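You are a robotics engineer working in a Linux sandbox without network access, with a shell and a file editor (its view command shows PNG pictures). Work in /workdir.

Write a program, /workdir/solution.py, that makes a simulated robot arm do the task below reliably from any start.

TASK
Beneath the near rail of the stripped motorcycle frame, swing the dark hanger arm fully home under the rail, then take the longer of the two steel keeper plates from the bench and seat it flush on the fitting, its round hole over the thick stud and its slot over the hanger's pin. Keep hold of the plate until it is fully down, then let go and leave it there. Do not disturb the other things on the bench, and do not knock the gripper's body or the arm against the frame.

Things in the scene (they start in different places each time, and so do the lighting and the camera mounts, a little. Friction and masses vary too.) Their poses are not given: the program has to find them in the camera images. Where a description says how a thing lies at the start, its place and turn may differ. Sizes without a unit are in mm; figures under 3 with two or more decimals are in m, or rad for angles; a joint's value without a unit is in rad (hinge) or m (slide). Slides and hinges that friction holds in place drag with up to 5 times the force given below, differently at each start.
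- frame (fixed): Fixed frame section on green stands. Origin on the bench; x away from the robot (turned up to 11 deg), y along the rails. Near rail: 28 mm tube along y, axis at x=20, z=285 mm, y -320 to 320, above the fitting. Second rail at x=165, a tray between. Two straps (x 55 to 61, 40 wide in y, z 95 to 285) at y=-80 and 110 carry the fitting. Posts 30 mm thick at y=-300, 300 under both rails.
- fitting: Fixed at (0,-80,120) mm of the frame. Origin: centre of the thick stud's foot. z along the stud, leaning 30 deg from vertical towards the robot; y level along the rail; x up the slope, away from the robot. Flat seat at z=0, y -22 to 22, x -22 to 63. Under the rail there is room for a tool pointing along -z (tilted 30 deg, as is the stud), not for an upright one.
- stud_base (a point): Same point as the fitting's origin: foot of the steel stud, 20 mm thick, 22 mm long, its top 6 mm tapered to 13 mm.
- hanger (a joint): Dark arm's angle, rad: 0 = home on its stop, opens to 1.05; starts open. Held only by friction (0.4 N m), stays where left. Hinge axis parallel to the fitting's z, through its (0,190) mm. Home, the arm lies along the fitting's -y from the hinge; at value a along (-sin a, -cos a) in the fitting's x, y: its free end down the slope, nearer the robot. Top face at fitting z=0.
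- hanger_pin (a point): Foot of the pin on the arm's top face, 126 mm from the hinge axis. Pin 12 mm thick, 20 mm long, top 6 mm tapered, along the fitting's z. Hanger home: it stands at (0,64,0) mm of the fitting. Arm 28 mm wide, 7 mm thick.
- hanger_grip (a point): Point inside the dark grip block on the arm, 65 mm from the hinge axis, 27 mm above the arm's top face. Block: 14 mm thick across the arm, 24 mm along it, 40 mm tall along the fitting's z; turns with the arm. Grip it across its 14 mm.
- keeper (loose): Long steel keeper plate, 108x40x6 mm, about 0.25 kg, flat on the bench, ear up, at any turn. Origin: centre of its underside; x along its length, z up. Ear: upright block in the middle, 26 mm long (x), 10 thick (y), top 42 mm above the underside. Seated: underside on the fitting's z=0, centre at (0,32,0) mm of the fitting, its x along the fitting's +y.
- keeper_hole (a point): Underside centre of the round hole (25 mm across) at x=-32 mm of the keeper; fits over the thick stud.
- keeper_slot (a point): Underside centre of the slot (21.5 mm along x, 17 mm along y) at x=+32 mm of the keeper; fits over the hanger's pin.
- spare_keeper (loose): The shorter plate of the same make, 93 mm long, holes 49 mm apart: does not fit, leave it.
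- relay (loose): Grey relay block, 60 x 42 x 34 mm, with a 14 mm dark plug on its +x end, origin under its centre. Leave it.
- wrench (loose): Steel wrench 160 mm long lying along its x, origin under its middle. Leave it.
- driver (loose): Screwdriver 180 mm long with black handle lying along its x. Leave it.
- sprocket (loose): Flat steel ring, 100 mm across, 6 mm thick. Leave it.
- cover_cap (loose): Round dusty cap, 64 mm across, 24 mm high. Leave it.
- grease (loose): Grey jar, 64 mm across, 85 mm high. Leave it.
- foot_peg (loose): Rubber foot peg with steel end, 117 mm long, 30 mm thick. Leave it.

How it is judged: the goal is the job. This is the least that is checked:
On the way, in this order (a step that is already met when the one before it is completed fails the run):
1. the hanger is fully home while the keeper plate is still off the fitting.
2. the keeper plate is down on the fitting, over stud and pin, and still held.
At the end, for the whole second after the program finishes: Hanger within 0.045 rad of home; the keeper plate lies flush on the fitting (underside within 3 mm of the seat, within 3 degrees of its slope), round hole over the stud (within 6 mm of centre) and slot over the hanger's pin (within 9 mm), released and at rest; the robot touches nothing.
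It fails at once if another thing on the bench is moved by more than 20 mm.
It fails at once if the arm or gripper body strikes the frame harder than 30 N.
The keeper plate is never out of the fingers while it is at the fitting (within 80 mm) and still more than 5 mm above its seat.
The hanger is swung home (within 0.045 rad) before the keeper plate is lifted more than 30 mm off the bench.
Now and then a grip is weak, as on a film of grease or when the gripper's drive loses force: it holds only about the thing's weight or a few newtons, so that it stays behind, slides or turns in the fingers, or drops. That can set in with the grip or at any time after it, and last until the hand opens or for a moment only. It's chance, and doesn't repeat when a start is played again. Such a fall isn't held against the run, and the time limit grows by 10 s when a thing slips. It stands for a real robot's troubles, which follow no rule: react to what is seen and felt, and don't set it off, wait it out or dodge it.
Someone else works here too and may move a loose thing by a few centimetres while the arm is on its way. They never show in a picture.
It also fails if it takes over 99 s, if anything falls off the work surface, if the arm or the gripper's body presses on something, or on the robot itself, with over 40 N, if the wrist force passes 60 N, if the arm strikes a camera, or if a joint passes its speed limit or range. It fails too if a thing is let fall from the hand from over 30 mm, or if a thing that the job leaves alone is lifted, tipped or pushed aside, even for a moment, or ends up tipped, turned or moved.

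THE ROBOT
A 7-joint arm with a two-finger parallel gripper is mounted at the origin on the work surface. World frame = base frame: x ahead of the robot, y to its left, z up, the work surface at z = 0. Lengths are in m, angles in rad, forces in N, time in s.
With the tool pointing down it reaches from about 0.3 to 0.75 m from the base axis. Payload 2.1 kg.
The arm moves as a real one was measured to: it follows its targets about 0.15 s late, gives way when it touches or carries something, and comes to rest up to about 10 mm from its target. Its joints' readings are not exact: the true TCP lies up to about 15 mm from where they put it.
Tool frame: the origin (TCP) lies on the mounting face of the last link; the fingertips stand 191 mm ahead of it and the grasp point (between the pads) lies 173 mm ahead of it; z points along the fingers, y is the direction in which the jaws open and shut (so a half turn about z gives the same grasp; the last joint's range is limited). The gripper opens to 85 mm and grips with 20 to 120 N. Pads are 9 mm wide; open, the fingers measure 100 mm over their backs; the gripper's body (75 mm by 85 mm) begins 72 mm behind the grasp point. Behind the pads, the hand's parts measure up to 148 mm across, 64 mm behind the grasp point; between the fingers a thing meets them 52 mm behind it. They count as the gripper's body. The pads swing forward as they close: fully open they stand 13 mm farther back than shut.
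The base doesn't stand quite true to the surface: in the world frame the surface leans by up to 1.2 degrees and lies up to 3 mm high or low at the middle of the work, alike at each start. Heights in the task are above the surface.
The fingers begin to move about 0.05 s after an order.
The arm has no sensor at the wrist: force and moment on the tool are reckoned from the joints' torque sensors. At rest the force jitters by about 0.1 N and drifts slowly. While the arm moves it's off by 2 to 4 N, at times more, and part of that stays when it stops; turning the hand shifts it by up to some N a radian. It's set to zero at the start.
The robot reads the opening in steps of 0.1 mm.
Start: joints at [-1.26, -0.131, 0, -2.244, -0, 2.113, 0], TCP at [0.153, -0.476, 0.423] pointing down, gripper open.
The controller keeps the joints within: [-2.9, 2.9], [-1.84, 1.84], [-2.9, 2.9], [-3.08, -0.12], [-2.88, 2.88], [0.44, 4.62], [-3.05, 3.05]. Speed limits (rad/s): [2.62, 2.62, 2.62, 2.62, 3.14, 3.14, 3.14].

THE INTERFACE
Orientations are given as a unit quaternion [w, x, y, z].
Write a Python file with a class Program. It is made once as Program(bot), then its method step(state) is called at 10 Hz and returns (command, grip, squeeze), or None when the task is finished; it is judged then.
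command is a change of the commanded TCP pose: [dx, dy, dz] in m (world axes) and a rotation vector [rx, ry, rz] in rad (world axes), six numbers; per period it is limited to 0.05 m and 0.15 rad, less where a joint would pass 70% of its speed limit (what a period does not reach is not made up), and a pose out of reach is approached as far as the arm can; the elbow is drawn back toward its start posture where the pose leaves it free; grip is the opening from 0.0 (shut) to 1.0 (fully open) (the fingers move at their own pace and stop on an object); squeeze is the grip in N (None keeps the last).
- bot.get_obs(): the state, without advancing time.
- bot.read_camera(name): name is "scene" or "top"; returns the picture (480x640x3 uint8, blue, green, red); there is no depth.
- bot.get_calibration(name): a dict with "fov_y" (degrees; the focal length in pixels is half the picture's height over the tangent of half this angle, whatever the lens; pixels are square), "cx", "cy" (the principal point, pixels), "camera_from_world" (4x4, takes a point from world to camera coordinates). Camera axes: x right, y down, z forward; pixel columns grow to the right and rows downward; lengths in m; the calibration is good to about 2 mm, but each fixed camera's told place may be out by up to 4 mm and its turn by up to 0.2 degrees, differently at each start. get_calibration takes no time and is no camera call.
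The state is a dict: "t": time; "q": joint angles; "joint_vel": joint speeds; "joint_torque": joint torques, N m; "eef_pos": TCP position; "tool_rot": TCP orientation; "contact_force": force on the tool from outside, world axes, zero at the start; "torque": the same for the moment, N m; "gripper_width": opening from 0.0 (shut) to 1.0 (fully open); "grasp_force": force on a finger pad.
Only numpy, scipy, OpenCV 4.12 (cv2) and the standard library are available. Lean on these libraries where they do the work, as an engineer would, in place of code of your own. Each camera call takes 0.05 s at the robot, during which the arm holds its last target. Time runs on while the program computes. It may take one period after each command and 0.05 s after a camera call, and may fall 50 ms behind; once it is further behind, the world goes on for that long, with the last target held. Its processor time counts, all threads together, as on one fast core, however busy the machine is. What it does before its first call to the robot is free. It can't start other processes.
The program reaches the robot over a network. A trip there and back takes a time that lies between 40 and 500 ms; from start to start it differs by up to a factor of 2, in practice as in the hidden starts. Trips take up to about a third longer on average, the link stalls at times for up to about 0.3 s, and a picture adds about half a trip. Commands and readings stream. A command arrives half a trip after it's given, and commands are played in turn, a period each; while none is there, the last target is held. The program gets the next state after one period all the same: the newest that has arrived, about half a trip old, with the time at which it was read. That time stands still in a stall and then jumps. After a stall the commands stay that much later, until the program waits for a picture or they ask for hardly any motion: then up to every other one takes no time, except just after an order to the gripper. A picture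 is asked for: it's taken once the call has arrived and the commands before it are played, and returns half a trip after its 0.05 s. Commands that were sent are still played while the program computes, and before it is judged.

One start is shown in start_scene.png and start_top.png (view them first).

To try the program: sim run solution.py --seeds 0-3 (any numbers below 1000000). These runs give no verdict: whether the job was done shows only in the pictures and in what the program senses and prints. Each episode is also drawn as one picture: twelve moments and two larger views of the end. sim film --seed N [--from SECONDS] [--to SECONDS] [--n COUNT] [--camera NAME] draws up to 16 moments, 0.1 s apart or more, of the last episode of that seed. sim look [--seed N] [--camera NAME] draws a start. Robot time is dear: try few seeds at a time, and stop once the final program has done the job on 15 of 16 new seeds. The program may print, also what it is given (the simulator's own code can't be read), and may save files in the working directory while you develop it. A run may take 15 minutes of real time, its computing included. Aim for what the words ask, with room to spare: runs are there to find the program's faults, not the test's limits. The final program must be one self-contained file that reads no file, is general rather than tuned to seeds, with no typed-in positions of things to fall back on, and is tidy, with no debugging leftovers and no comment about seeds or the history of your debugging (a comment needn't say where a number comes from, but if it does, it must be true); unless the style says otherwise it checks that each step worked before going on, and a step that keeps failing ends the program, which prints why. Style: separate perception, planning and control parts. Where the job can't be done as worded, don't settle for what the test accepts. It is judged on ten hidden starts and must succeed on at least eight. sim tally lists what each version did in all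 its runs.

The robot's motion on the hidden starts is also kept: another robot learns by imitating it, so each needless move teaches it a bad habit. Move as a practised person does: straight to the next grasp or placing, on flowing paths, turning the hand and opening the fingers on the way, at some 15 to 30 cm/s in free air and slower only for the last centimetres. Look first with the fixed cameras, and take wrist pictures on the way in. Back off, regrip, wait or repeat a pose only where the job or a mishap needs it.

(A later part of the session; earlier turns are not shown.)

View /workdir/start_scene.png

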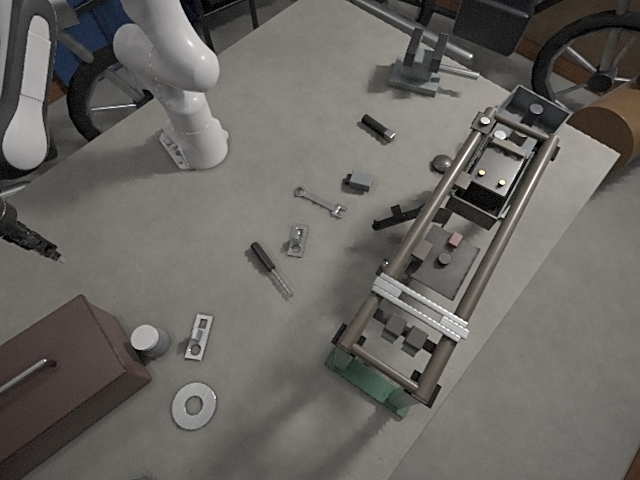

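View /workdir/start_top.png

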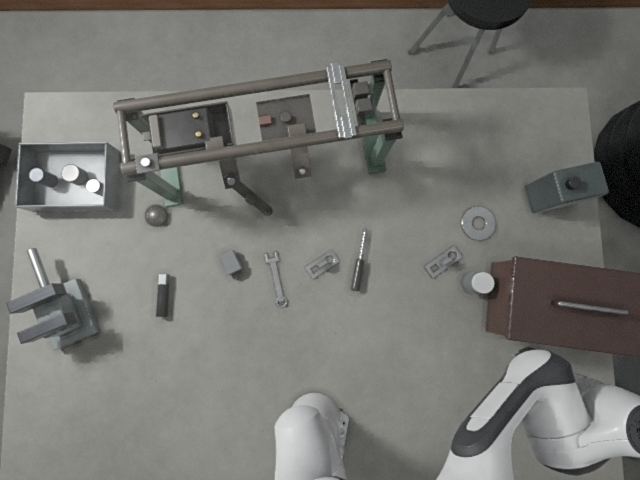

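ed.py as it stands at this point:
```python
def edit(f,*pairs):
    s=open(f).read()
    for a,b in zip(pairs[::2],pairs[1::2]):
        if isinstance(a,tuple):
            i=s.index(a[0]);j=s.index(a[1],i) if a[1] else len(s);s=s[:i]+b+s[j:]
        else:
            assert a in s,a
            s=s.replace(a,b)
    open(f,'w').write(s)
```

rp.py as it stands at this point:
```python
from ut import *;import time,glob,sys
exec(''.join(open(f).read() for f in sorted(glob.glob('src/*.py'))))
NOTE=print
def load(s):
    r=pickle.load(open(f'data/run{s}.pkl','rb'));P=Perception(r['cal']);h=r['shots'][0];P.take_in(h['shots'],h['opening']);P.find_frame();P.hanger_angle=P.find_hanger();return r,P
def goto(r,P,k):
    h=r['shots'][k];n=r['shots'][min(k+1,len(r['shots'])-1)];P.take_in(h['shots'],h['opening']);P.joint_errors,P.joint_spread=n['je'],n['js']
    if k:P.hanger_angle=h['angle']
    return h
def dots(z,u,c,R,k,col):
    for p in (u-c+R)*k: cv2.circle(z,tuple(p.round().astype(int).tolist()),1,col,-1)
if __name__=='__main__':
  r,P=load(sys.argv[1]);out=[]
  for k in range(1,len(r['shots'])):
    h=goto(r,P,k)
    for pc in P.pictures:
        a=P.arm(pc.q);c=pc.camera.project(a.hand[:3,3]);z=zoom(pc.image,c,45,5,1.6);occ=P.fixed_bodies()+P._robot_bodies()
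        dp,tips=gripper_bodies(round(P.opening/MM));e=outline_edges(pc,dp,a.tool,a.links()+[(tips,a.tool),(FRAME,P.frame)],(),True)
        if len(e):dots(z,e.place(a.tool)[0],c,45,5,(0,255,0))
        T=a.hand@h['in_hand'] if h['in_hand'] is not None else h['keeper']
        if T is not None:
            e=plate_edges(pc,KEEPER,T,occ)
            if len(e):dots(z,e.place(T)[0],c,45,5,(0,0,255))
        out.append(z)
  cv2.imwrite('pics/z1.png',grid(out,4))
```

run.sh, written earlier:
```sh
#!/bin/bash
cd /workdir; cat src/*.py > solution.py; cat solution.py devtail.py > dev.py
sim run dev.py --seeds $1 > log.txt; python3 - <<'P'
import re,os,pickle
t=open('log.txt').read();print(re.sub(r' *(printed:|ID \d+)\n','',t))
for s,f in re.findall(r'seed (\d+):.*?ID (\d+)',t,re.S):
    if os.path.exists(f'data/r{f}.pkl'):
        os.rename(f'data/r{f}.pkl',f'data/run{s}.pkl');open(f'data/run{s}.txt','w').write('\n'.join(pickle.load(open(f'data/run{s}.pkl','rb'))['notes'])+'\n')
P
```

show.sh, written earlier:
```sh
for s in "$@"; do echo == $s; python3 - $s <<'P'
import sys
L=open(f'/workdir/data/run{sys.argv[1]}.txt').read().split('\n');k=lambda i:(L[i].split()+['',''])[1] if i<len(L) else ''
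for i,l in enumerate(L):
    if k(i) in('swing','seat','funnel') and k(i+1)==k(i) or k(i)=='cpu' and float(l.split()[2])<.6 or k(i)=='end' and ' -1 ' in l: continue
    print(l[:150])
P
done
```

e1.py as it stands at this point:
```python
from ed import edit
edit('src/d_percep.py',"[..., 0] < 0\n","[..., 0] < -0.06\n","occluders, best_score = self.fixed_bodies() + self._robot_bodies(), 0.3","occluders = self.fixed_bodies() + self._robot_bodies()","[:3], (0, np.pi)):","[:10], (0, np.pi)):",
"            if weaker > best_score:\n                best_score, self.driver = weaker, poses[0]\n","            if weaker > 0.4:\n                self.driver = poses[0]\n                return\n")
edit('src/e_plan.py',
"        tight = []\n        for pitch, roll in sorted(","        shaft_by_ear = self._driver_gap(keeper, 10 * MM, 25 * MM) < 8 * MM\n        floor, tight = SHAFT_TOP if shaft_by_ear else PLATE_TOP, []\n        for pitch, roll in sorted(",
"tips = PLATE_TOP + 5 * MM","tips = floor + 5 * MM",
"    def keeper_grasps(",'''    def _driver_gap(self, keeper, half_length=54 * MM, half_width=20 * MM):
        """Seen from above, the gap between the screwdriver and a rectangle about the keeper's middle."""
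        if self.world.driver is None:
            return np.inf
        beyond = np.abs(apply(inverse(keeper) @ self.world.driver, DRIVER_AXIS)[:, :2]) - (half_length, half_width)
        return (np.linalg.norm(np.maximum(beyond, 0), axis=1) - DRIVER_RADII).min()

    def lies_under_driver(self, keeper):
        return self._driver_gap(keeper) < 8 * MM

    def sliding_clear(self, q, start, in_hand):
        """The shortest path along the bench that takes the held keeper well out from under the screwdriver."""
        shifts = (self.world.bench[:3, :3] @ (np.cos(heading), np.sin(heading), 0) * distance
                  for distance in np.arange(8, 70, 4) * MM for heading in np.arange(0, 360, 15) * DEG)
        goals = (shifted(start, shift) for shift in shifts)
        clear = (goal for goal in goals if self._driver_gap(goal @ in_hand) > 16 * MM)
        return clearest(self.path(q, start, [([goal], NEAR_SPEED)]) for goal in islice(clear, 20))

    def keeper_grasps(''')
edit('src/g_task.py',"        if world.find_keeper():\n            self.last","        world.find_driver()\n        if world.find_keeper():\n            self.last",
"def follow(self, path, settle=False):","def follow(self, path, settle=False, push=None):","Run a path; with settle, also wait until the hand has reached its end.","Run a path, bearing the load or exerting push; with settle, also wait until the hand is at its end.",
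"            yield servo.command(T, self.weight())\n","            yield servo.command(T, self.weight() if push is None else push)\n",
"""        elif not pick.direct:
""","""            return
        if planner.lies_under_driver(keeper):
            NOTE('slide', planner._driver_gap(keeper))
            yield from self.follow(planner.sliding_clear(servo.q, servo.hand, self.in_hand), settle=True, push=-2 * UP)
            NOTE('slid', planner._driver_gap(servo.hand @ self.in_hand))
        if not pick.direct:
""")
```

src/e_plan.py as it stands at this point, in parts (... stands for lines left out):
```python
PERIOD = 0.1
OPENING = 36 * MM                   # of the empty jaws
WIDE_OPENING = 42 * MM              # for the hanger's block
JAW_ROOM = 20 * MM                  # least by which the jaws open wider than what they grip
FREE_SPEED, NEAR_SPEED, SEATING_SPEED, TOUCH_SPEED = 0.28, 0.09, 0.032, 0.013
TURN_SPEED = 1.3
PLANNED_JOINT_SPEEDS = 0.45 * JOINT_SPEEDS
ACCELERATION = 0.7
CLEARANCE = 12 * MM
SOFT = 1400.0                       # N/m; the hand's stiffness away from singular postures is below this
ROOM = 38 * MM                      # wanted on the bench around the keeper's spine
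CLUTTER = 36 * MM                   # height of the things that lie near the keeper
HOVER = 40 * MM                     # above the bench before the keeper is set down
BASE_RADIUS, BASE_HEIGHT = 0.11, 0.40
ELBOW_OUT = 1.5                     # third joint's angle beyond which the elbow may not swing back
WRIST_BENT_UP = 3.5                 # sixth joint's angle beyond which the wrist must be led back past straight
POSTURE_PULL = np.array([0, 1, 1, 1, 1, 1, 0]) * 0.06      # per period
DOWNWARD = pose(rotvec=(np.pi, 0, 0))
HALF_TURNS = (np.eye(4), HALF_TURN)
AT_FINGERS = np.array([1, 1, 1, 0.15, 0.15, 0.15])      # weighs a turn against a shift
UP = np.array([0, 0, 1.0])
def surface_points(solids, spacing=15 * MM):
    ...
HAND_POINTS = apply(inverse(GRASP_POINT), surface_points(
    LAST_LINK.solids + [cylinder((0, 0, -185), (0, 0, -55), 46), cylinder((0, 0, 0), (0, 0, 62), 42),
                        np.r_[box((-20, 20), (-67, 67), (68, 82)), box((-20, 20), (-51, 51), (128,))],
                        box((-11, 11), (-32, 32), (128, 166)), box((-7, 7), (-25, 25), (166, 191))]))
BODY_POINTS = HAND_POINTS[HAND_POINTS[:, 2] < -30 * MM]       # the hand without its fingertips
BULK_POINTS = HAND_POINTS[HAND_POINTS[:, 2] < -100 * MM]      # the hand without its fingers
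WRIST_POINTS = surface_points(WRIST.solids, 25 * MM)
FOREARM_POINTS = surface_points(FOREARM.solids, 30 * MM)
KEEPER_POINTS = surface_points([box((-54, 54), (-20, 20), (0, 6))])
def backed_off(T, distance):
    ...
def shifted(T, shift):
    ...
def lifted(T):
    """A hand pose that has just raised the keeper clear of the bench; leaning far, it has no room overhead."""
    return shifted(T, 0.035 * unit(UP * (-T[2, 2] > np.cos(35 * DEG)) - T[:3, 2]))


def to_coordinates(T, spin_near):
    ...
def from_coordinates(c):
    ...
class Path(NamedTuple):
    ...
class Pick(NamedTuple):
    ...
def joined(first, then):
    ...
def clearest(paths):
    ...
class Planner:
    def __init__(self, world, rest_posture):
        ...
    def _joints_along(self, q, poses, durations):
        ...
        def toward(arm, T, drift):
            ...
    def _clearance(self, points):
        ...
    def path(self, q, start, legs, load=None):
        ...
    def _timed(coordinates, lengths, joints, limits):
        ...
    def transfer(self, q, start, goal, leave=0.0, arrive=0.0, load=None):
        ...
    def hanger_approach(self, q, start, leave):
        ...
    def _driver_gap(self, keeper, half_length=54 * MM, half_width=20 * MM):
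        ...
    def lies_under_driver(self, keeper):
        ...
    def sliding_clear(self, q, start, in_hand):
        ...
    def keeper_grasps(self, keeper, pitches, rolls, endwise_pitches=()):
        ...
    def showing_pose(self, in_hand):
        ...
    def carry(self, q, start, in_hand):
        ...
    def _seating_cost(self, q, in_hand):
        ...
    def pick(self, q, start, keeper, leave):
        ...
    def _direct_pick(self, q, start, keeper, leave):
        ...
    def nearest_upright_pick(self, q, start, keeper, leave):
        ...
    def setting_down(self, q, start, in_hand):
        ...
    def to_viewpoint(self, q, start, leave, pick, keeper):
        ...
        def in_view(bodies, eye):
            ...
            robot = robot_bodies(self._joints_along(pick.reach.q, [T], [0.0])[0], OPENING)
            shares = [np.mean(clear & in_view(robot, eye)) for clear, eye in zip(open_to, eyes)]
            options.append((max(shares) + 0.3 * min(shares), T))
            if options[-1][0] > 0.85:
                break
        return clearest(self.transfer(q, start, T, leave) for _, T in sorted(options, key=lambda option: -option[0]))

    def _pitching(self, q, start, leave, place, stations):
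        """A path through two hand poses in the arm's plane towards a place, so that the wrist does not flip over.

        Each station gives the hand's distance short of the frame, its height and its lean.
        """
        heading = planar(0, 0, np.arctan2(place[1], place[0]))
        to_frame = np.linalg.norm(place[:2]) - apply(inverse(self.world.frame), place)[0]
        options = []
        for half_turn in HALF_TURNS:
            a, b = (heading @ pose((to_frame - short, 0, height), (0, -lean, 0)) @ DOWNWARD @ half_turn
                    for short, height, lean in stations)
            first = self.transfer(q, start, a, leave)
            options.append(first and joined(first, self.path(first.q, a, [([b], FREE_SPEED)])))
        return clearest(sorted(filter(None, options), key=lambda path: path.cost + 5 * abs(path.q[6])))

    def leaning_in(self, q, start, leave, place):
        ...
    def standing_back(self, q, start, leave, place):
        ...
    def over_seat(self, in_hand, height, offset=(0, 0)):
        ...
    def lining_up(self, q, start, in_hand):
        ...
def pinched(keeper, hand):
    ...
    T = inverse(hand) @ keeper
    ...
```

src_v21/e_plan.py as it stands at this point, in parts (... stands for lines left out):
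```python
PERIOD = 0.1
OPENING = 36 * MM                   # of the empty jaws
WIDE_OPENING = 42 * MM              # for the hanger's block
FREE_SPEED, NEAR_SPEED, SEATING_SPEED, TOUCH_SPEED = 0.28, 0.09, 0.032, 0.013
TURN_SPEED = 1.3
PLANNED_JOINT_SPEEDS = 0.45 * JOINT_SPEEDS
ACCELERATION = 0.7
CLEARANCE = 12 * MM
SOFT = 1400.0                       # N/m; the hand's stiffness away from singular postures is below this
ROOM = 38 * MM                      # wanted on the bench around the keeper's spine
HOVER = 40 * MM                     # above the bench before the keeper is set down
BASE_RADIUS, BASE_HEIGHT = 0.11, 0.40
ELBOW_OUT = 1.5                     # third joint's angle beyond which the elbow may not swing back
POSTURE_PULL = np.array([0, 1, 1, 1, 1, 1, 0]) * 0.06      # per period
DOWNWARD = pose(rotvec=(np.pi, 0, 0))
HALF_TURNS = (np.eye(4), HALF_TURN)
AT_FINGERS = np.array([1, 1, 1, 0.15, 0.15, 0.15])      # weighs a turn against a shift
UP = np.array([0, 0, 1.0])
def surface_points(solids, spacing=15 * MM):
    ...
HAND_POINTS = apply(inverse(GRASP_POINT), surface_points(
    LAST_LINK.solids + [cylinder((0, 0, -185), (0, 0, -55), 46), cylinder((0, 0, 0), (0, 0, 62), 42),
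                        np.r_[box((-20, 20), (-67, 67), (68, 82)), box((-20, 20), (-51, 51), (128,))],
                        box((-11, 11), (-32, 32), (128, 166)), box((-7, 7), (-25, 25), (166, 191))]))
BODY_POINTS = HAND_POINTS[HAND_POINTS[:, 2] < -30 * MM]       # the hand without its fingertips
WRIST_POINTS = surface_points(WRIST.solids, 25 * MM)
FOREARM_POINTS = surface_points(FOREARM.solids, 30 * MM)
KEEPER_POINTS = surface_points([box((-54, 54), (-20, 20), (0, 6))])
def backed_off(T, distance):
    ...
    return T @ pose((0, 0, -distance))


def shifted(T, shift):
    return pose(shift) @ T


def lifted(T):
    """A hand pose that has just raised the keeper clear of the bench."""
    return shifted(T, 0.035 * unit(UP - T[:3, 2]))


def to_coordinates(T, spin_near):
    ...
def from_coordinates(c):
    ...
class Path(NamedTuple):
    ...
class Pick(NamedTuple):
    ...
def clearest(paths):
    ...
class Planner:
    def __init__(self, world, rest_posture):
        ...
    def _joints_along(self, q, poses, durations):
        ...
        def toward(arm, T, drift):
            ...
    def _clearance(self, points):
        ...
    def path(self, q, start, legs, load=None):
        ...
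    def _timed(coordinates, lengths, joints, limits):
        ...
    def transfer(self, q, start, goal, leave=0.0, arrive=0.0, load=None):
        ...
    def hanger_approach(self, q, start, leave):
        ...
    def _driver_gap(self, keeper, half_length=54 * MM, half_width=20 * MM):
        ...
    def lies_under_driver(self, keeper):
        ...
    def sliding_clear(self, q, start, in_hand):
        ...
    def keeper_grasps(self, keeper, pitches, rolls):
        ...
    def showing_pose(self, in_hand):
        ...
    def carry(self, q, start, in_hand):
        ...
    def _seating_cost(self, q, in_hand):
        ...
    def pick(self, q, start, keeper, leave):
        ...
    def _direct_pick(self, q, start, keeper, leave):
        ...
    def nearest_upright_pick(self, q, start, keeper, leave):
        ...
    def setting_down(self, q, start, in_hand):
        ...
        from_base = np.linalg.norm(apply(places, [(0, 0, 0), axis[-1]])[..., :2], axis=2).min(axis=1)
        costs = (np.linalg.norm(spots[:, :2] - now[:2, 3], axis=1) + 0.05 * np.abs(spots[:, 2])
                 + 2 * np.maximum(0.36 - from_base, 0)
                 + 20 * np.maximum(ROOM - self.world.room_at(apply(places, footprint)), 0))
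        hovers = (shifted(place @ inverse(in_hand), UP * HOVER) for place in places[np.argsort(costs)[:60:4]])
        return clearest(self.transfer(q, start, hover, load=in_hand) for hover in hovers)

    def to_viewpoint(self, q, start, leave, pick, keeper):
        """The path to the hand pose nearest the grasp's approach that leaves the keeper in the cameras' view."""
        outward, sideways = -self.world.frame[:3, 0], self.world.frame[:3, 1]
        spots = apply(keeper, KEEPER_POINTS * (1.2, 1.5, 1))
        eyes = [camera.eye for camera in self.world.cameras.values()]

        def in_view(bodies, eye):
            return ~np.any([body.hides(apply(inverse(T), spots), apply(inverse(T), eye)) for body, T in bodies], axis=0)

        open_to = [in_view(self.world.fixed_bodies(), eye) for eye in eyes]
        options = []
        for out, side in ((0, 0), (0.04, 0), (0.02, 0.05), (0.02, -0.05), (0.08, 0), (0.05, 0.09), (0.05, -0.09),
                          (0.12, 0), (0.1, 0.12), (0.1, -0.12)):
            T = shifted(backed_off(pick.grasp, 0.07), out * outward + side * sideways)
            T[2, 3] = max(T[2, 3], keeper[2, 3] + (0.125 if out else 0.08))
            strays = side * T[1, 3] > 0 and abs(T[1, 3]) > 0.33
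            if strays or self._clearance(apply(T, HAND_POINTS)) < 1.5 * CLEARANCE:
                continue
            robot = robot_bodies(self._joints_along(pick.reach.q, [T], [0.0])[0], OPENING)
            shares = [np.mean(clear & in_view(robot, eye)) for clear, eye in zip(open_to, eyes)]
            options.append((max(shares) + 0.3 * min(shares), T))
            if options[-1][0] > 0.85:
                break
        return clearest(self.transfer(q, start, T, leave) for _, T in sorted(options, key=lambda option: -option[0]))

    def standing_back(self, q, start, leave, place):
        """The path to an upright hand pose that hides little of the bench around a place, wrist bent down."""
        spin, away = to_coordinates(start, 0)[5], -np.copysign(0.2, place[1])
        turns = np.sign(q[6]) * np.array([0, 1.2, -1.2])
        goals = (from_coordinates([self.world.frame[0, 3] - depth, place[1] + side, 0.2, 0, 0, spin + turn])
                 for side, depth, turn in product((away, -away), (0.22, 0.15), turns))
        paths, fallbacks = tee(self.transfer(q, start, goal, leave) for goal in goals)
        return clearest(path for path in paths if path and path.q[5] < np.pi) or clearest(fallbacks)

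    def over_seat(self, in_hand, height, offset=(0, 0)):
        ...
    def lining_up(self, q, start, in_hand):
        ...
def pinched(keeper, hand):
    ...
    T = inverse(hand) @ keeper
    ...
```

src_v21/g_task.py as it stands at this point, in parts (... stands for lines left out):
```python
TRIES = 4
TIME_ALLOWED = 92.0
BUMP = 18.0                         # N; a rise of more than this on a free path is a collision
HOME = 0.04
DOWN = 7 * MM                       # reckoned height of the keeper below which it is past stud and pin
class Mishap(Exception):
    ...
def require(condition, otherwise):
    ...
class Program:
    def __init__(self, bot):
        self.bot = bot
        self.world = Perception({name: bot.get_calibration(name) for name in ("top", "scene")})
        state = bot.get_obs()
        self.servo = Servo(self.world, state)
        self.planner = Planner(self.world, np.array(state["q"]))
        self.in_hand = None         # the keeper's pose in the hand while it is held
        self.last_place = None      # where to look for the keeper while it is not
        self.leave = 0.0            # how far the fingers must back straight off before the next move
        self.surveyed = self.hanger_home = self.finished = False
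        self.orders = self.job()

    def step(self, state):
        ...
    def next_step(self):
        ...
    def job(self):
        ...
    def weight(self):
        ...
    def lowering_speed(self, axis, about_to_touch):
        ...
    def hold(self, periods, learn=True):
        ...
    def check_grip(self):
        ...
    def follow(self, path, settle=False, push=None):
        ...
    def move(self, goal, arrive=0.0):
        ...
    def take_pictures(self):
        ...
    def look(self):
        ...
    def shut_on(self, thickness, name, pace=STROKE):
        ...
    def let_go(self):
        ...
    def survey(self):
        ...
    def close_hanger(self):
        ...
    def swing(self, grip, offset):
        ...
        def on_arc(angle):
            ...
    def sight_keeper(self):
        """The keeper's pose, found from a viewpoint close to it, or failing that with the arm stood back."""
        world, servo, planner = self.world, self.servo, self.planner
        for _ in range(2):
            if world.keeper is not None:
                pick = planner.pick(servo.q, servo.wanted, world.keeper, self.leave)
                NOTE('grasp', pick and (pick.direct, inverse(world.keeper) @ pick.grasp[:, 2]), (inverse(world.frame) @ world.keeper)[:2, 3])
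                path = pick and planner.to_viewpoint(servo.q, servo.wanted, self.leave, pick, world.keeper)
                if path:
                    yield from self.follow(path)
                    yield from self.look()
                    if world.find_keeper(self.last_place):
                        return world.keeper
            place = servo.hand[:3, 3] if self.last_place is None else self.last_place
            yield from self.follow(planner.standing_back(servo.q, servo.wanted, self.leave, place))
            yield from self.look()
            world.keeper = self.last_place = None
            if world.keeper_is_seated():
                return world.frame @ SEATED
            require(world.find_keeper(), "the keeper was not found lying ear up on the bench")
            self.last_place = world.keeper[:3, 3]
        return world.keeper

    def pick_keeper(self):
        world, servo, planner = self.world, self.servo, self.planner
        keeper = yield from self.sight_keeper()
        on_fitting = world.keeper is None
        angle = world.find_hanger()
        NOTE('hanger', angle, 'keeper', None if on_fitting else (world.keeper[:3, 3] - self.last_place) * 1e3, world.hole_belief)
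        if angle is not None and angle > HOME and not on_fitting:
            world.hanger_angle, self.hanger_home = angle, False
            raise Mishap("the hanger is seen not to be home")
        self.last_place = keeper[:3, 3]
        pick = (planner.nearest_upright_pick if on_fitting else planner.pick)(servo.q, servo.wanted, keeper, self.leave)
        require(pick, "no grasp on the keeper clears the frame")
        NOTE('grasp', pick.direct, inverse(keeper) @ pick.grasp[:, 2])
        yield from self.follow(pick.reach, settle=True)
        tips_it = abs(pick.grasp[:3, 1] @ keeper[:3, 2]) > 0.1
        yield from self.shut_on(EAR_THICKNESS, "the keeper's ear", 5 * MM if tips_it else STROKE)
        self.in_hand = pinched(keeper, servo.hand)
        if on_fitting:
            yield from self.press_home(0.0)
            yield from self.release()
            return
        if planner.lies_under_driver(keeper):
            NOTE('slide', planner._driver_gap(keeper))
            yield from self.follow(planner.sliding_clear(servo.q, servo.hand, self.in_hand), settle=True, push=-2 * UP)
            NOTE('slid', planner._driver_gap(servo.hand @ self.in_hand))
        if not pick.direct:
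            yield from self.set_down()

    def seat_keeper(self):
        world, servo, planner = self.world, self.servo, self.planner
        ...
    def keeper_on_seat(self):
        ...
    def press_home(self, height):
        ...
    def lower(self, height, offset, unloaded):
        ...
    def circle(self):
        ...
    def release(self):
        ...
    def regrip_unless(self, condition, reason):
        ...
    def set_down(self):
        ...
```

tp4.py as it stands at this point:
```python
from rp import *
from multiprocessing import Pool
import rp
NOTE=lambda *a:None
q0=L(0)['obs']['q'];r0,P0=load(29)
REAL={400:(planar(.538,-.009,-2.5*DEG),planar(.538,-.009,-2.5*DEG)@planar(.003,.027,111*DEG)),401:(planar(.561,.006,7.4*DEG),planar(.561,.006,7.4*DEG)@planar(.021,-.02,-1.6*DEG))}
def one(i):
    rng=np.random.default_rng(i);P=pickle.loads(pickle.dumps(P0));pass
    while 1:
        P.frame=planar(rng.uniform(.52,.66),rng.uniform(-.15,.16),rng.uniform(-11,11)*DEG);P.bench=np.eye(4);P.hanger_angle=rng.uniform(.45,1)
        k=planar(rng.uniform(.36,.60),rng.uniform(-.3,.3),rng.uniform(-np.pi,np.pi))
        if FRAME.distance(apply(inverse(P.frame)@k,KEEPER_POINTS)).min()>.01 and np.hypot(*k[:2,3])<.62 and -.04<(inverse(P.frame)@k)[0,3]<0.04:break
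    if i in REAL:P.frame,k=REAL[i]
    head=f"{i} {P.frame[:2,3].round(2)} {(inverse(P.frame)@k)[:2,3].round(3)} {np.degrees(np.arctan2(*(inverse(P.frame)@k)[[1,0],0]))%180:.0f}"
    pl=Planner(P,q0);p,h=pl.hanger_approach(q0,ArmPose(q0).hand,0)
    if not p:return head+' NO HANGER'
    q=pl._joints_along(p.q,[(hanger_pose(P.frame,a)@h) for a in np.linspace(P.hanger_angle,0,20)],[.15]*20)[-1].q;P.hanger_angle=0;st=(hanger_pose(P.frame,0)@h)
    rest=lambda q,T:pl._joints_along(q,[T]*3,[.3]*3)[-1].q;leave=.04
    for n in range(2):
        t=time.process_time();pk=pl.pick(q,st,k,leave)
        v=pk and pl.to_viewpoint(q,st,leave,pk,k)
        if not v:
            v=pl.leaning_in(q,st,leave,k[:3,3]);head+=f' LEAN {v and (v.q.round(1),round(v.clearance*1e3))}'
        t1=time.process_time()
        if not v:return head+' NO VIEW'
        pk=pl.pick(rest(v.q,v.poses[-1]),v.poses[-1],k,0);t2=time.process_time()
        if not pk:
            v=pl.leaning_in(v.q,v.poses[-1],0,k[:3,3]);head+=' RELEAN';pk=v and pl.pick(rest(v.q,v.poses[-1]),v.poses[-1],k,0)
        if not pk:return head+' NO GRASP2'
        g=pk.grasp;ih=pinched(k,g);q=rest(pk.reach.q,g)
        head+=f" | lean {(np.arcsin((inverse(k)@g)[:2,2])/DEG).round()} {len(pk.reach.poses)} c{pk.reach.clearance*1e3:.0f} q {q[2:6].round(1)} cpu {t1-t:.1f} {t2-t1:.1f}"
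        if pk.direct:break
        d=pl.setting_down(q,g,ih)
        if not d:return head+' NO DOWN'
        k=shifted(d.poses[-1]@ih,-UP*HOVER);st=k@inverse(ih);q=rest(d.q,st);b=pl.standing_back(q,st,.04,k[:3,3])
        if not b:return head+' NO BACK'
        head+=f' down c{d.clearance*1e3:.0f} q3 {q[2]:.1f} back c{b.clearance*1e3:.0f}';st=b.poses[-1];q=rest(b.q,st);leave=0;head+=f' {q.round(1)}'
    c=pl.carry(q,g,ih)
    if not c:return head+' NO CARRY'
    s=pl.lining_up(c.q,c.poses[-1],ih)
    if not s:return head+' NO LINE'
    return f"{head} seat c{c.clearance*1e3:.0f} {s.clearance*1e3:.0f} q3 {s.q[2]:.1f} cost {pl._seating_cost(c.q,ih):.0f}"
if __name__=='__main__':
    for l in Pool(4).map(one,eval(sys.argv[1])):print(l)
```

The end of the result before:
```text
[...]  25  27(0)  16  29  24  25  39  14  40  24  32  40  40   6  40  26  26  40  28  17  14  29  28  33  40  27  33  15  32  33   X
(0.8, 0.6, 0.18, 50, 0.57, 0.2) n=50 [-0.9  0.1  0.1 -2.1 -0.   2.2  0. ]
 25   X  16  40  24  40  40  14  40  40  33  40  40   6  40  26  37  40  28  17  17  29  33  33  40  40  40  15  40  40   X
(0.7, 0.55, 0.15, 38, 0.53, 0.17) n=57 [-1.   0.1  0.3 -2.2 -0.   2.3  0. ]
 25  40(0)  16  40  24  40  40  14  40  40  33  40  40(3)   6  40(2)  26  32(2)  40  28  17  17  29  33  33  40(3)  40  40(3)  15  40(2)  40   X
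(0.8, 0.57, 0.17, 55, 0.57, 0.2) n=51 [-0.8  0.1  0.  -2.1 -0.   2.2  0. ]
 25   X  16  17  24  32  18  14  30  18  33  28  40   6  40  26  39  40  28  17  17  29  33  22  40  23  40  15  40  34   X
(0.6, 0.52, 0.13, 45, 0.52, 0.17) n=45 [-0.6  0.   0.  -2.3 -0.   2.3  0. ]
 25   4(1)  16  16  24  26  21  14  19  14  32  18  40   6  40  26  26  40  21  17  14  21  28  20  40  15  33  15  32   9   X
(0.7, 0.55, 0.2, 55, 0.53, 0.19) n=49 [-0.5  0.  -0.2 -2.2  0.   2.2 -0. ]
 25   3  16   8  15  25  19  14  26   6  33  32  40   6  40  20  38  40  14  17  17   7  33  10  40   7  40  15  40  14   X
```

```bash
cd /workdir && python3 - <<'E'
from ed import edit
edit('src/e_plan.py',
('    def _pitching(','        spin, away = to_coordinates'),
'''    def _pitching(self, q, start, leave, heading, stations):
        """A path through two hand poses in the arm's plane; any other way past straight, the wrist flips over.

        Each station gives the hand's distance from the robot's axis, its height and its lean.
        """
        options = []
        for half_turn in HALF_TURNS:
            a, b = (planar(0, 0, heading) @ pose((reach, 0, height), (0, -lean, 0)) @ DOWNWARD @ half_turn
                    for reach, height, lean in stations)
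            first = self.transfer(q, start, a, leave)
            options.append(first and joined(first, self.path(first.q, a, [([b], FREE_SPEED)])))
        return clearest(sorted(filter(None, options), key=lambda path: path.cost + 5 * abs(path.q[6])))

    def leaning_in(self, q, start, leave, place):
        """The path to a hand pose that points under the frame at a place."""
        to_frame = np.linalg.norm(place[:2]) - apply(inverse(self.world.frame), place)[0]
        return self._pitching(q, start, leave, np.arctan2(place[1], place[0]),
                              [(to_frame - 0.13, 0.16, 0), (to_frame - 0.065, 0.085, 42 * DEG)])

    def standing_back(self, q, start, leave, place):
        """The path to an upright hand pose that hides little of the bench around a place, wrist bent down."""
        if q[5] > WRIST_BENT_UP:
            aside = np.copysign(0.75, ArmPose(q).forearm[1, 3])
            path = self._pitching(q, start, leave, aside, [(0.58, 0.17, 50 * DEG), (0.55, 0.19, 0)])
            if path and path.q[5] < np.pi:
                return path
''')
edit('src/g_task.py',
'self.surveyed = self.hanger_home = self.finished','self.surveyed = self.hanger_home = self.drawn_out = self.finished',
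'''        if not pick.direct:
            yield from self.set_down()
''','''        if not pick.direct:
            yield from self.set_down()
            require(not self.drawn_out, "no grasp on the keeper suits the fitting")
            self.drawn_out = True
''')
E
OMP_NUM_THREADS=1 OPENBLAS_NUM_THREADS=1 python3 tp4.py '[400,401,*range(160)]' > deep.txt; grep -c NO deep.txt; grep -E "NO|down.*down|^40. " deep.txt | sed 's/array//' | cut -c1-330;  ./run.sh 400-401; ./show.sh 400 401 | grep -v driver | cut -c1-170; sim tally | tail -1
```

```text
2
400 [ 0.54 -0.01] [0.003 0.027] 111 | lean [  0. -55.] 13 c13 q [ 0.2 -2.6 -0.4  4.2] cpu 1.8 0.1 down c14 q3 0.0 back c14 [-0.7  0.1 -0.1 -2.2  0.   2.2 -0. ] | lean [ 0. -0.] 10 c39 q [ 0.1 -2.7 -0.   2.8] cpu 0.6 0.1 seat c16 21 q3 -0.0 cost 19
401 [0.56 0.01] [ 0.021 -0.02 ] 178 LEAN (([-0. ,  0.3, -0. , -2.9, -0. ,  3.9,  0. ]), 19) | lean [55. -0.] 11 c16 q [ 0.1 -2.5 -0.2  4.2] cpu 1.5 0.1 down c16 q3 -0.1 back c29 [ 0.7  0.1  0.  -2.2 -0.   2.2  0. ] | lean [-0. -0.] 10 c20 q [-0.1 -2.6  0.   2.8] cpu 0.1 0.1 seat c12 22 q3 -0.7 cost 6
112 [ 0.56 -0.12] [0.018 0.04 ] 152 LEAN (([-0.1,  0.3, -0. , -2.9, -0. ,  3.9,  0. ]), 19) RELEAN NO GRASP2
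130 [0.56 0.09] [ 0.027 -0.004] 40 LEAN (([ 0.1,  0.3,  0. , -2.9,  0. ,  3.9, -0. ]), 19) RELEAN NO GRASP2
seed 400: ran (43.55 s, 6.23 s of it while the program computed)
  peaks (forces smoothed over 0.04 s; joint_speed as a share of its limit): {'wrist_N': 34.39, 'joint_speed': 0.69}
    Trying again: the keeper slipped out of the fingers.
    Done: the hanger is home and the keeper is seated.
seed 401: ran (41.93 s, 4.77 s of it while the program computed)
  peaks (forces smoothed over 0.04 s; joint_speed as a share of its limit): {'wrist_N': 32.97, 'joint_speed': 0.69}; upsets: ['keeper was moved 19 mm at 4.4 s']
    Done: the hanger is home and the keeper is seated.
seed 400 drawn, picture: /workdir/pics/film_128_400.png
seed 401 drawn, picture: /workdir/pics/film_128_401.png
2 run

== 400
0.33 start [ 0.538 -0.009 -0.001] 0.620 [ 0.542  0.018 -0.001] 0.238
0.33 cpu 1.066
4.94 hand [-1.55   1.132  0.919] [ 0.232 -0.218  0.2    0.148 -0.303 -0.769 -0.525] [-0.761  1.874  1.171  1.336 -2.852  2.316]
6.47 end 2 [-0.793  1.52  -1.077] [-0.501 -0.052  0.658 -2.588 -0.743  2.722 -0.018]
6.87 shut 3 12.039 68.410 [1.804 4.492 0.116] [ 0.675 -2.824 -6.221]
8.68 swing -0.008 0.065 -0.008 33.100 32.568 [  0.908 -32.576  -3.678] [ 0.125 -0.226 -0.569] 0.012 71.290
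9.16 grasp (False, array([ 0.   , -0.643, -0.766,  0.   ])) [0.003 0.027]
9.16 cpu 1.099
14.07 hand [-0.316  4.416  3.647] [-0.296 -0.378  1.047 -0.106  0.475 -0.504 -0.545] [0. 0. 0. 0. 0. 0.]
14.07 hanger 0.013 keeper [ 0.618 -0.048 -0.001] 0.363
14.07 grasp False [ 0.    -0.643 -0.766  0.   ]
14.07 cpu 0.957
16.49 end 3 [-0.444  1.162 -1.203] [ 1.602 -1.165 -1.986 -2.436 -2.326  2.669 -2.042]
16.89 shut 3 23.298 70.497 [-1.3    3.144  2.588] [-2.83  -2.458  1.269]
19.13 down [-0.14  0.02]
21.63 touch -0.008 [-4.481  1.223  2.816] [-0.005  0.002 -0.001]
24.96 hand [0.062 1.011 0.825] [-0.254 -0.412  0.991  0.014  0.751 -0.476 -0.612] [0. 0. 0. 0. 0. 0.]
24.96 seated 0.221 -0.077 [-1.193  0.248 -1.473 -0.026 -1.45   0.333]
24.96 grasp (True, array([-0., -0., -1.,  0.])) [-0.147  0.015]
24.96 cpu 0.905
28.12 hand [-0.486 -0.686 -0.954] [-0.278 -0.211  0.967  0.072  0.881 -0.575 -0.572] [ -1.675  -5.667   5.125 -26.736  -3.343  -8.749]
28.12 hanger 0.012 keeper [0.061 0.058 0.   ] 1.000
28.12 grasp True [-0. -0. -1.  0.]
30.25 end 5 [ 1.782 -1.488  2.858] [ 0.526  0.074 -0.466 -2.75   0.156  2.818 -0.608]
30.77 shut 4 7.803 69.582 [2.398 0.937 2.463] [-0.441  2.508 -0.315]
31.57 MISHAP the keeper slipped out of the fingers
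31.57 grasp (True, array([-0., -0., -1.,  0.])) [-0.147  0.015]
33.28 hand [-0.96   0.371 -0.632] [-0.233 -0.202  1.03  -0.011  0.808 -0.594 -0.525] [-2.489 -0.197  1.1    6.993 12.366 -2.039]
33.28 hanger 0.012 keeper [ 1.863  0.106 -0.   ] 1.000
33.28 grasp True [ 0. -0. -1.  0.]
35.04 end 3 [-2.244 -1.77  -0.103] [ 0.151  0.056 -0.114 -2.747  0.025  2.792 -0.511]
35.44 shut 3 7.469 70.089 [ 1.092  0.258 -1.145] [-0.419  3.269 -1.258]
37.53 hand [ 0.034 -0.402  0.255] [-0.286 -0.234  1.037 -0.005  0.825 -0.607 -0.454] [ -2.787   6.25    3.665 -34.06   -9.602  -0.44 ]
37.53 held 0.631
37.53 held 0.631 0.478 1.000 [ 1.502  0.375  1.652  0.495 -0.473 -0.193]
40.06 seat [-0.593 -0.795  1.301] -2.724 25.659 7.469 73.222
42.15 seated 0.537 0.419 [-1.082  1.403  1.903  0.569 -0.026  0.334]

== 401
0.34 start [ 0.561  0.006 -0.002] 0.913 [ 0.573  0.006 -0.002] 0.688
0.34 cpu 1.025
4.86 hand [-5.335  2.34  -2.397] [ 0.374 -0.439  0.191 -0.62   0.553 -0.128  0.607] [ 0.909  0.378  1.373  0.853 -8.042  5.618]
6.46 end 4 [-1.143  1.32  -0.766] [-0.36  -0.024  0.511 -2.599 -0.554  2.797 -0.078]
6.97 shut 4 11.928 68.160 [ 1.633  0.375 -0.28 ] [-2.705 -5.85  -5.742]
8.78 swing 0.006 0.064 0.000 29.092 21.483 [ -5.727 -21.402  -7.502] [ 0.163 -0.376 -0.385] 0.012 70.541
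9.38 grasp None [ 0.021 -0.02 ]
9.38 cpu 1.497
14.99 hand [-1.226 -1.285 -1.531] [ 0.515 -0.36  -0.045 -0.68   0.63  -0.231  0.358] [  1.833  -0.652   0.868  -6.086 -13.089  -2.47 ]
14.99 hanger 0.015 keeper [ 0.023 -0.805 -0.005] 1.000
14.99 grasp False [ 0.819 -0.    -0.574  0.   ]
16.80 end 3 [ 0.626  2.707 -0.501] [-0.138  0.752  0.056 -2.516 -0.108  4.213 -0.063]
17.20 shut 3 8.026 70.407 [0.058 0.219 1.093] [-0.518 -3.294  1.267]
19.59 down [-0.16  0.04]
22.30 touch -0.010 [ 0.588 -3.894  3.24 ] [-0.    -0.005 -0.   ]
28.61 hand [ 1.129  0.377 -0.614] [ 0.369 -0.28   0.149 -0.696  0.826 -0.047  0.155] [-0.603  2.951 -0.495 12.985  3.232  4.397]
28.61 seated 0.196 0.081 [ 0.126  0.813  0.828  0.248 -0.645  0.678]
28.61 grasp (True, array([ 0., -0., -1.,  0.])) [-0.153  0.039]
31.94 hand [-0.522  0.169 -0.005] [ 0.318 -0.329  0.271 -0.72   0.695 -0.135  0.147] [ 5.178  0.458  0.817 -8.569 -4.091  0.639]
31.94 hanger 0.011 keeper [-0.809  0.413  0.003] 1.000
31.94 grasp True [-0. -0. -1.  0.]
33.44 end 3 [ 0.5    2.256 -0.663] [-0.229  0.083  0.276 -2.718 -0.035  2.797  1.77 ]
33.84 shut 3 7.469 69.805 [-0.7   -1.405 -1.517] [-0.212 -0.315  0.396]
35.85 hand [ 0.326 -0.562  0.735] [ 0.349 -0.394  0.141 -0.659  0.706 -0.219  0.183] [  1.192  -2.828  -0.704 -10.051  -3.352  -5.701]
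35.85 held 0.520
35.85 held 0.520 0.403 1.000 [-1.734  0.017  0.487  0.087 -0.272  0.161]
38.77 seat [ 0.54  -1.13   1.457] -3.000 6.034 7.469 69.945
40.50 seated 0.434 0.424 [ 2.273  1.213  1.007  0.365 -0.447  0.249]

version 23, dev.py: 2 runs, on seeds 400-401; peak wrist force 34 N, highest fall 0 mm, largest shift of a thing to be left alone 0 mm
```

View /workdir/pics/film_128_400.png

View /workdir/pics/film_128_401.png

```bash
cd /workdir && python3 - <<'E'
from rp import *
for s in(400,401):
    r=pickle.load(open(f'data/run{s}.pkl','rb'));F=r['frame'];P=Perception(r['cal']);P.frame=F;P.hanger_angle=0;pl=Planner(P,np.zeros(7));je=r['shots'][-1]['je'];o=[]
    for st,w,h,*_ in r['steps']:
        if st['t']<9.5:continue
        a=ArmPose(np.array(st['q'])+je);pts=np.r_[apply(a.hand,BULK_POINTS),apply(a.wrist,WRIST_POINTS),apply(a.forearm,FOREARM_POINTS)]
        o.append((st['t'],pl._clearance(np.r_[pts,apply(a.hand,BODY_POINTS)])*1e3,pts[:,2].min()*1e3,np.linalg.norm(h[:3,3]-w[:3,3])*1e3,np.minimum(a.q-JOINT_RANGE[:,0],JOINT_RANGE[:,1]-a.q).min(),np.linalg.norm(st['contact_force'])))
    o=np.array(o);print(s,'clear',o[o[:,1].argmin(),:2],'low',o[o[:,2].argmin(),[0,2]],'lag',o[o[:,3].argmax(),[0,3]],'slack',o[o[:,4].argmin(),[0,4]],'F',o[o[:,5].argmax(),[0,5]])
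E
grep -E "^(39\.[5-9]|40\.[0-2])" data/run400.txt | cut -c1-120
```

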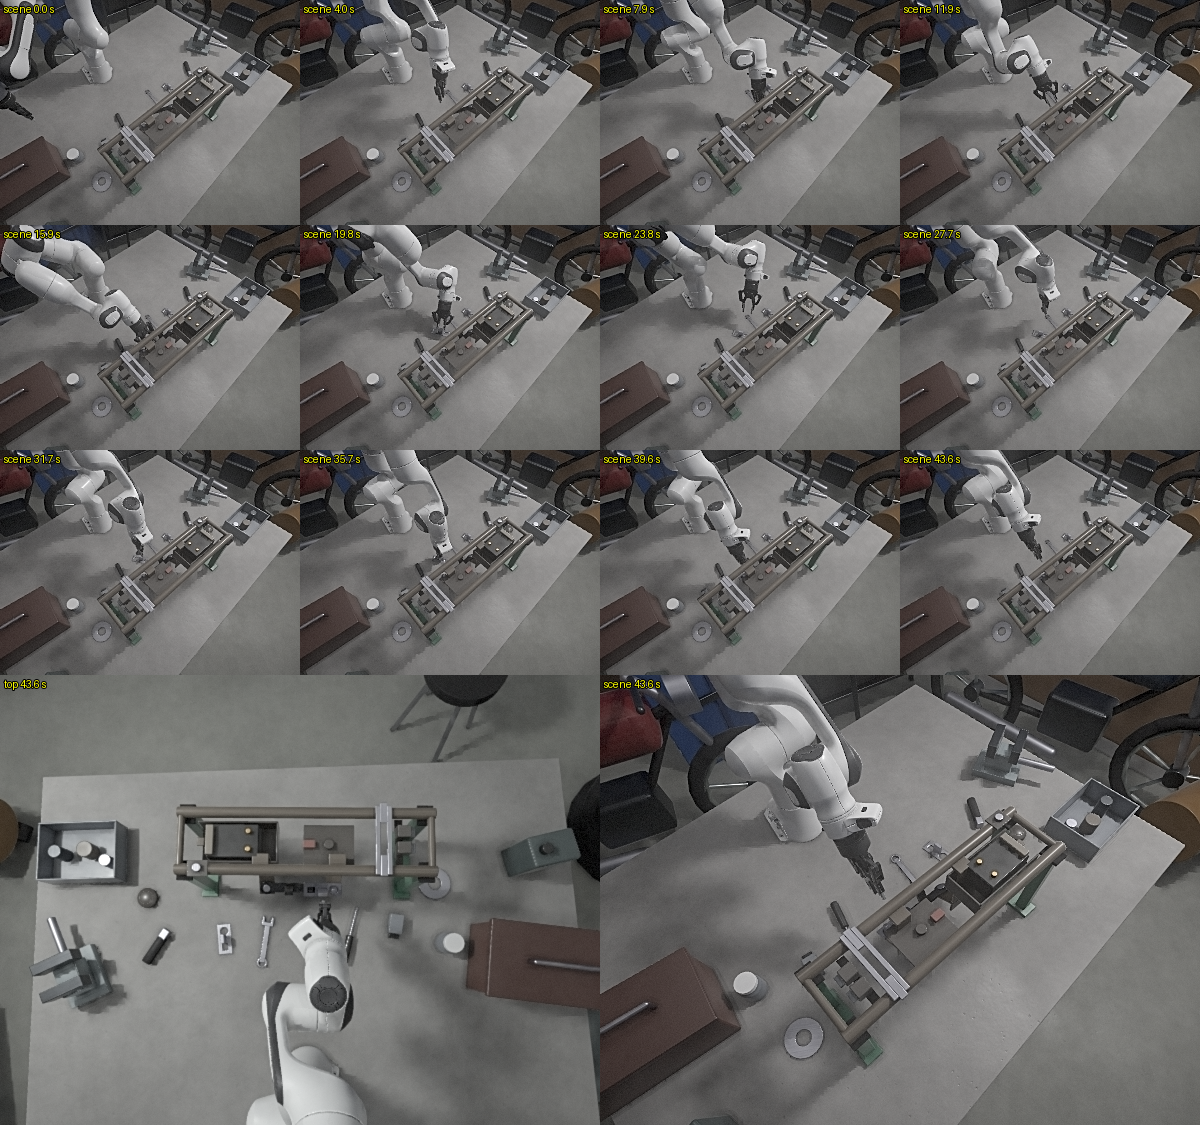

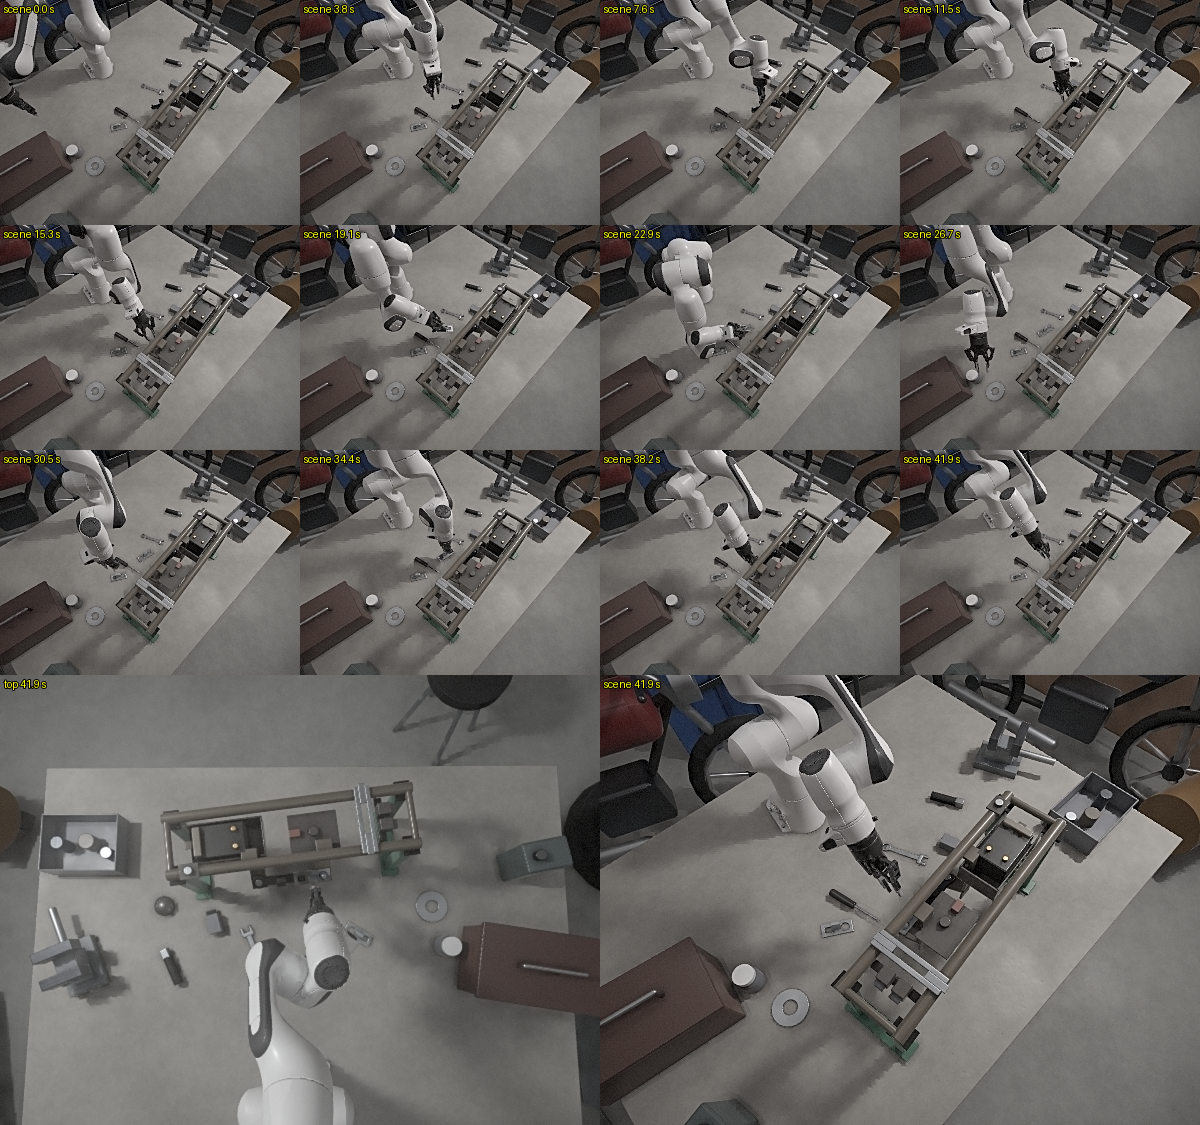

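```text
400 clear [18.725   0.0633] low [22.5583 71.3637] lag [ 23.75   100.9587] slack [37.8583  0.232 ] F [40.2667 36.7597]
401 clear [11.4667 11.792 ] low [22.5    42.3317] lag [30.4417 99.1653] slack [14.3667  0.1818] F [17.7     6.8297]
39.57 seat [0.153 0.08  5.745] 3.500 -0.805 7.469 70.049
39.67 seat [0.05  0.015 4.676] 2.200 -0.275 7.469 70.048
39.77 seat [-0.168  0.149  3.534] 0.911 -0.488 7.469 70.047
39.86 seat [-0.416  0.356  2.347] -0.345 -0.254 7.469 70.046
39.96 seat [-0.609 -0.002  1.38 ] -1.561 17.522 7.469 72.226
40.06 seat [-0.593 -0.795  1.301] -2.724 25.659 7.469 73.222
```

```bash
cd /workdir && python3 - <<'E'
from ed import edit
edit('src/e_plan.py',
'''def lifted(T):''','''def leans_far(T):
    return -T[2, 2] < np.cos(35 * DEG)


def lifted(T):''',
"unit(UP * (-T[2, 2] > np.cos(35 * DEG)) - T[:3, 2])","unit(UP * (not leans_far(T)) - T[:3, 2])",
'''    def to_viewpoint(self''','''    def keeper_approach(self, q, start, leave, keeper):
        """The path to a pose from which to look at the keeper and then take it, or None."""
        pick = self.pick(q, start, keeper, leave)
        NOTE('grasp', pick and (pick.direct, inverse(keeper) @ pick.grasp[:, 2]), (inverse(self.world.frame) @ keeper)[:2, 3])
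        view = pick and self._to_viewpoint(q, start, leave, pick, keeper)
        if view and (not leans_far(pick.grasp) or pick.reach.clearance > 0.75 * CLEARANCE
                     and abs(pick.reach.q[2]) < ELBOW_OUT):
            return view
        leaning = self._leaning_in(q, start, leave, keeper[:3, 3])
        if leaning and self.nearest_upright_pick(leaning.q, leaning.poses[-1], keeper, 0.0):
            return leaning
        return view

    def _to_viewpoint(self''','def leaning_in','def _leaning_in')
edit('src/g_task.py',
("            if world.keeper is not None:\n                pick =","            place = servo.hand"),
'''            path = world.keeper is not None and planner.keeper_approach(servo.q, servo.wanted, self.leave, world.keeper)
            if path:
                yield from self.follow(path)
                yield from self.look()
                if world.find_keeper(self.last_place):
                    return world.keeper
''')
t=open('tp4.py').read()
a=t.index("        t=time.process_time();pk=");b=t.index("        if not v:return head+' NO VIEW'")
t=t[:a]+"        t=time.process_time();v=pl.keeper_approach(q,st,leave,k);t1=time.process_time()\n"+t[b:]
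t=t.replace("pl.leaning_in(v.q,v.poses[-1],0,k[:3,3])","pl.keeper_approach(v.q,v.poses[-1],0,k)")
open('tp4.py','w').write(t)
E
cp deep.txt deep_old.txt; OMP_NUM_THREADS=1 OPENBLAS_NUM_THREADS=1 python3 tp4.py '[400,401,*range(160)]' > deep.txt; grep -c NO deep.txt; grep -E "NO|down.*down|^40. |RELEAN" deep.txt | sed 's/array//' | cut -c1-300; for f in deep_old.txt deep.txt; do echo $f; grep -c -E " c-?[0-5] " $f; done; sed -n '/def sight_keeper/,/def seat_keeper/p' src/g_task.py
```

```text
3
400 [ 0.54 -0.01] [0.003 0.027] 111 | lean [  0. -55.] 12 c13 q [ 0.1 -2.6 -0.5  4.2] cpu 1.9 0.1 down c14 q3 -0.0 back c14 [-0.7  0.1 -0.1 -2.2  0.   2.2 -0. ] | lean [ 0. -0.] 10 c39 q [ 0.1 -2.7 -0.   2.8] cpu 0.6 0.1 seat c16 21 q3 -0.0 cost 19
401 [0.56 0.01] [ 0.021 -0.02 ] 178 | lean [55. -0.] 11 c16 q [ 0.1 -2.5 -0.2  4.2] cpu 1.6 0.1 down c16 q3 -0.1 back c29 [ 0.7  0.1  0.  -2.2 -0.   2.2  0. ] | lean [-0. -0.] 10 c20 q [-0.1 -2.6  0.   2.8] cpu 0.1 0.1 seat c12 22 q3 -0.7 cost 6
51 [0.58 0.16] [ 0.022 -0.107] 91 RELEAN | lean [ 28. -18.] 27 c13 q [ 0.9 -2.4 -0.4  3.1] cpu 1.1 1.3 seat c12 19 q3 1.6 cost 13
83 [ 0.54 -0.04] [-0.007  0.011] 25 | lean [55. -0.] 14 c16 q [ 0.2 -2.6 -0.8  4.1] cpu 0.6 0.3 NO BACK
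112 [ 0.56 -0.12] [0.018 0.04 ] 152 NO VIEW
130 [0.56 0.09] [ 0.027 -0.004] 40 NO VIEW
deep_old.txt
9
deep.txt
8
    def sight_keeper(self):
        """The keeper's pose, found from a viewpoint close to it, or failing that with the arm stood back."""
        world, servo, planner = self.world, self.servo, self.planner
        for _ in range(2):
            path = world.keeper is not None and planner.keeper_approach(servo.q, servo.wanted, self.leave, world.keeper)
            if path:
                yield from self.follow(path)
                yield from self.look()
                if world.find_keeper(self.last_place):
                    return world.keeper
            place = servo.hand[:3, 3] if self.last_place is None else self.last_place
            yield from self.follow(planner.standing_back(servo.q, servo.wanted, self.leave, place))
            yield from self.look()
            self.last_place = None
            if world.keeper_is_seated():
                world.keeper = None
                return world.frame @ SEATED
            require(world.find_keeper(), "the keeper was not found lying ear up on the bench")
            self.last_place = world.keeper[:3, 3]
        return world.keeper

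    def pick_keeper(self):
        world, servo, planner = self.world, self.servo, self.planner
        keeper = yield from self.sight_keeper()
        on_fitting = world.keeper is None
        angle = world.find_hanger()
        NOTE('hanger', angle, 'keeper', None if on_fitting or self.last_place is None else (world.keeper[:3, 3] - self.last_place) * 1e3, world.hole_belief)
        if angle is not None and angle > HOME and not on_fitting:
            world.hanger_angle, self.hanger_home = angle, False
            raise Mishap("the hanger is seen not to be home")
        self.last_place = keeper[:3, 3]
        pick = (planner.nearest_upright_pick if on_fitting else planner.pick)(servo.q, servo.wanted, keeper, self.leave)
        require(pick, "no grasp on the keeper clears the frame")
        NOTE('grasp', pick.direct, inverse(keeper) @ pick.grasp[:, 2])
        thickness = EAR_LENGTH if abs(pick.grasp[:3, 1] @ keeper[:3, 0]) > 0.7 else EAR_THICKNESS
        servo.grip = max(OPENING, thickness + JAW_ROOM)
        yield from self.follow(pick.reach, settle=True)
        tips_it = abs(pick.grasp[:3, 1] @ keeper[:3, 2]) > 0.1
        yield from self.shut_on(thickness, "the keeper's ear", 5 * MM if tips_it else STROKE)
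        self.in_hand = pinched(keeper, servo.hand)
        if on_fitting:
            yield from self.press_home(0.0)
            yield from self.release()
            return
        if planner.lies_under_driver(keeper):
            NOTE('slide', planner._driver_gap(keeper))
            yield from self.follow(planner.sliding_clear(servo.q, servo.hand, self.in_hand), settle=True, push=-2 * UP)
            NOTE('slid', planner._driver_gap(servo.hand @ self.in_hand))
        if not pick.direct:
            yield from self.set_down()
            require(not self.drawn_out, "no grasp on the keeper suits the fitting")
            self.drawn_out = True

    def seat_keeper(self):
```

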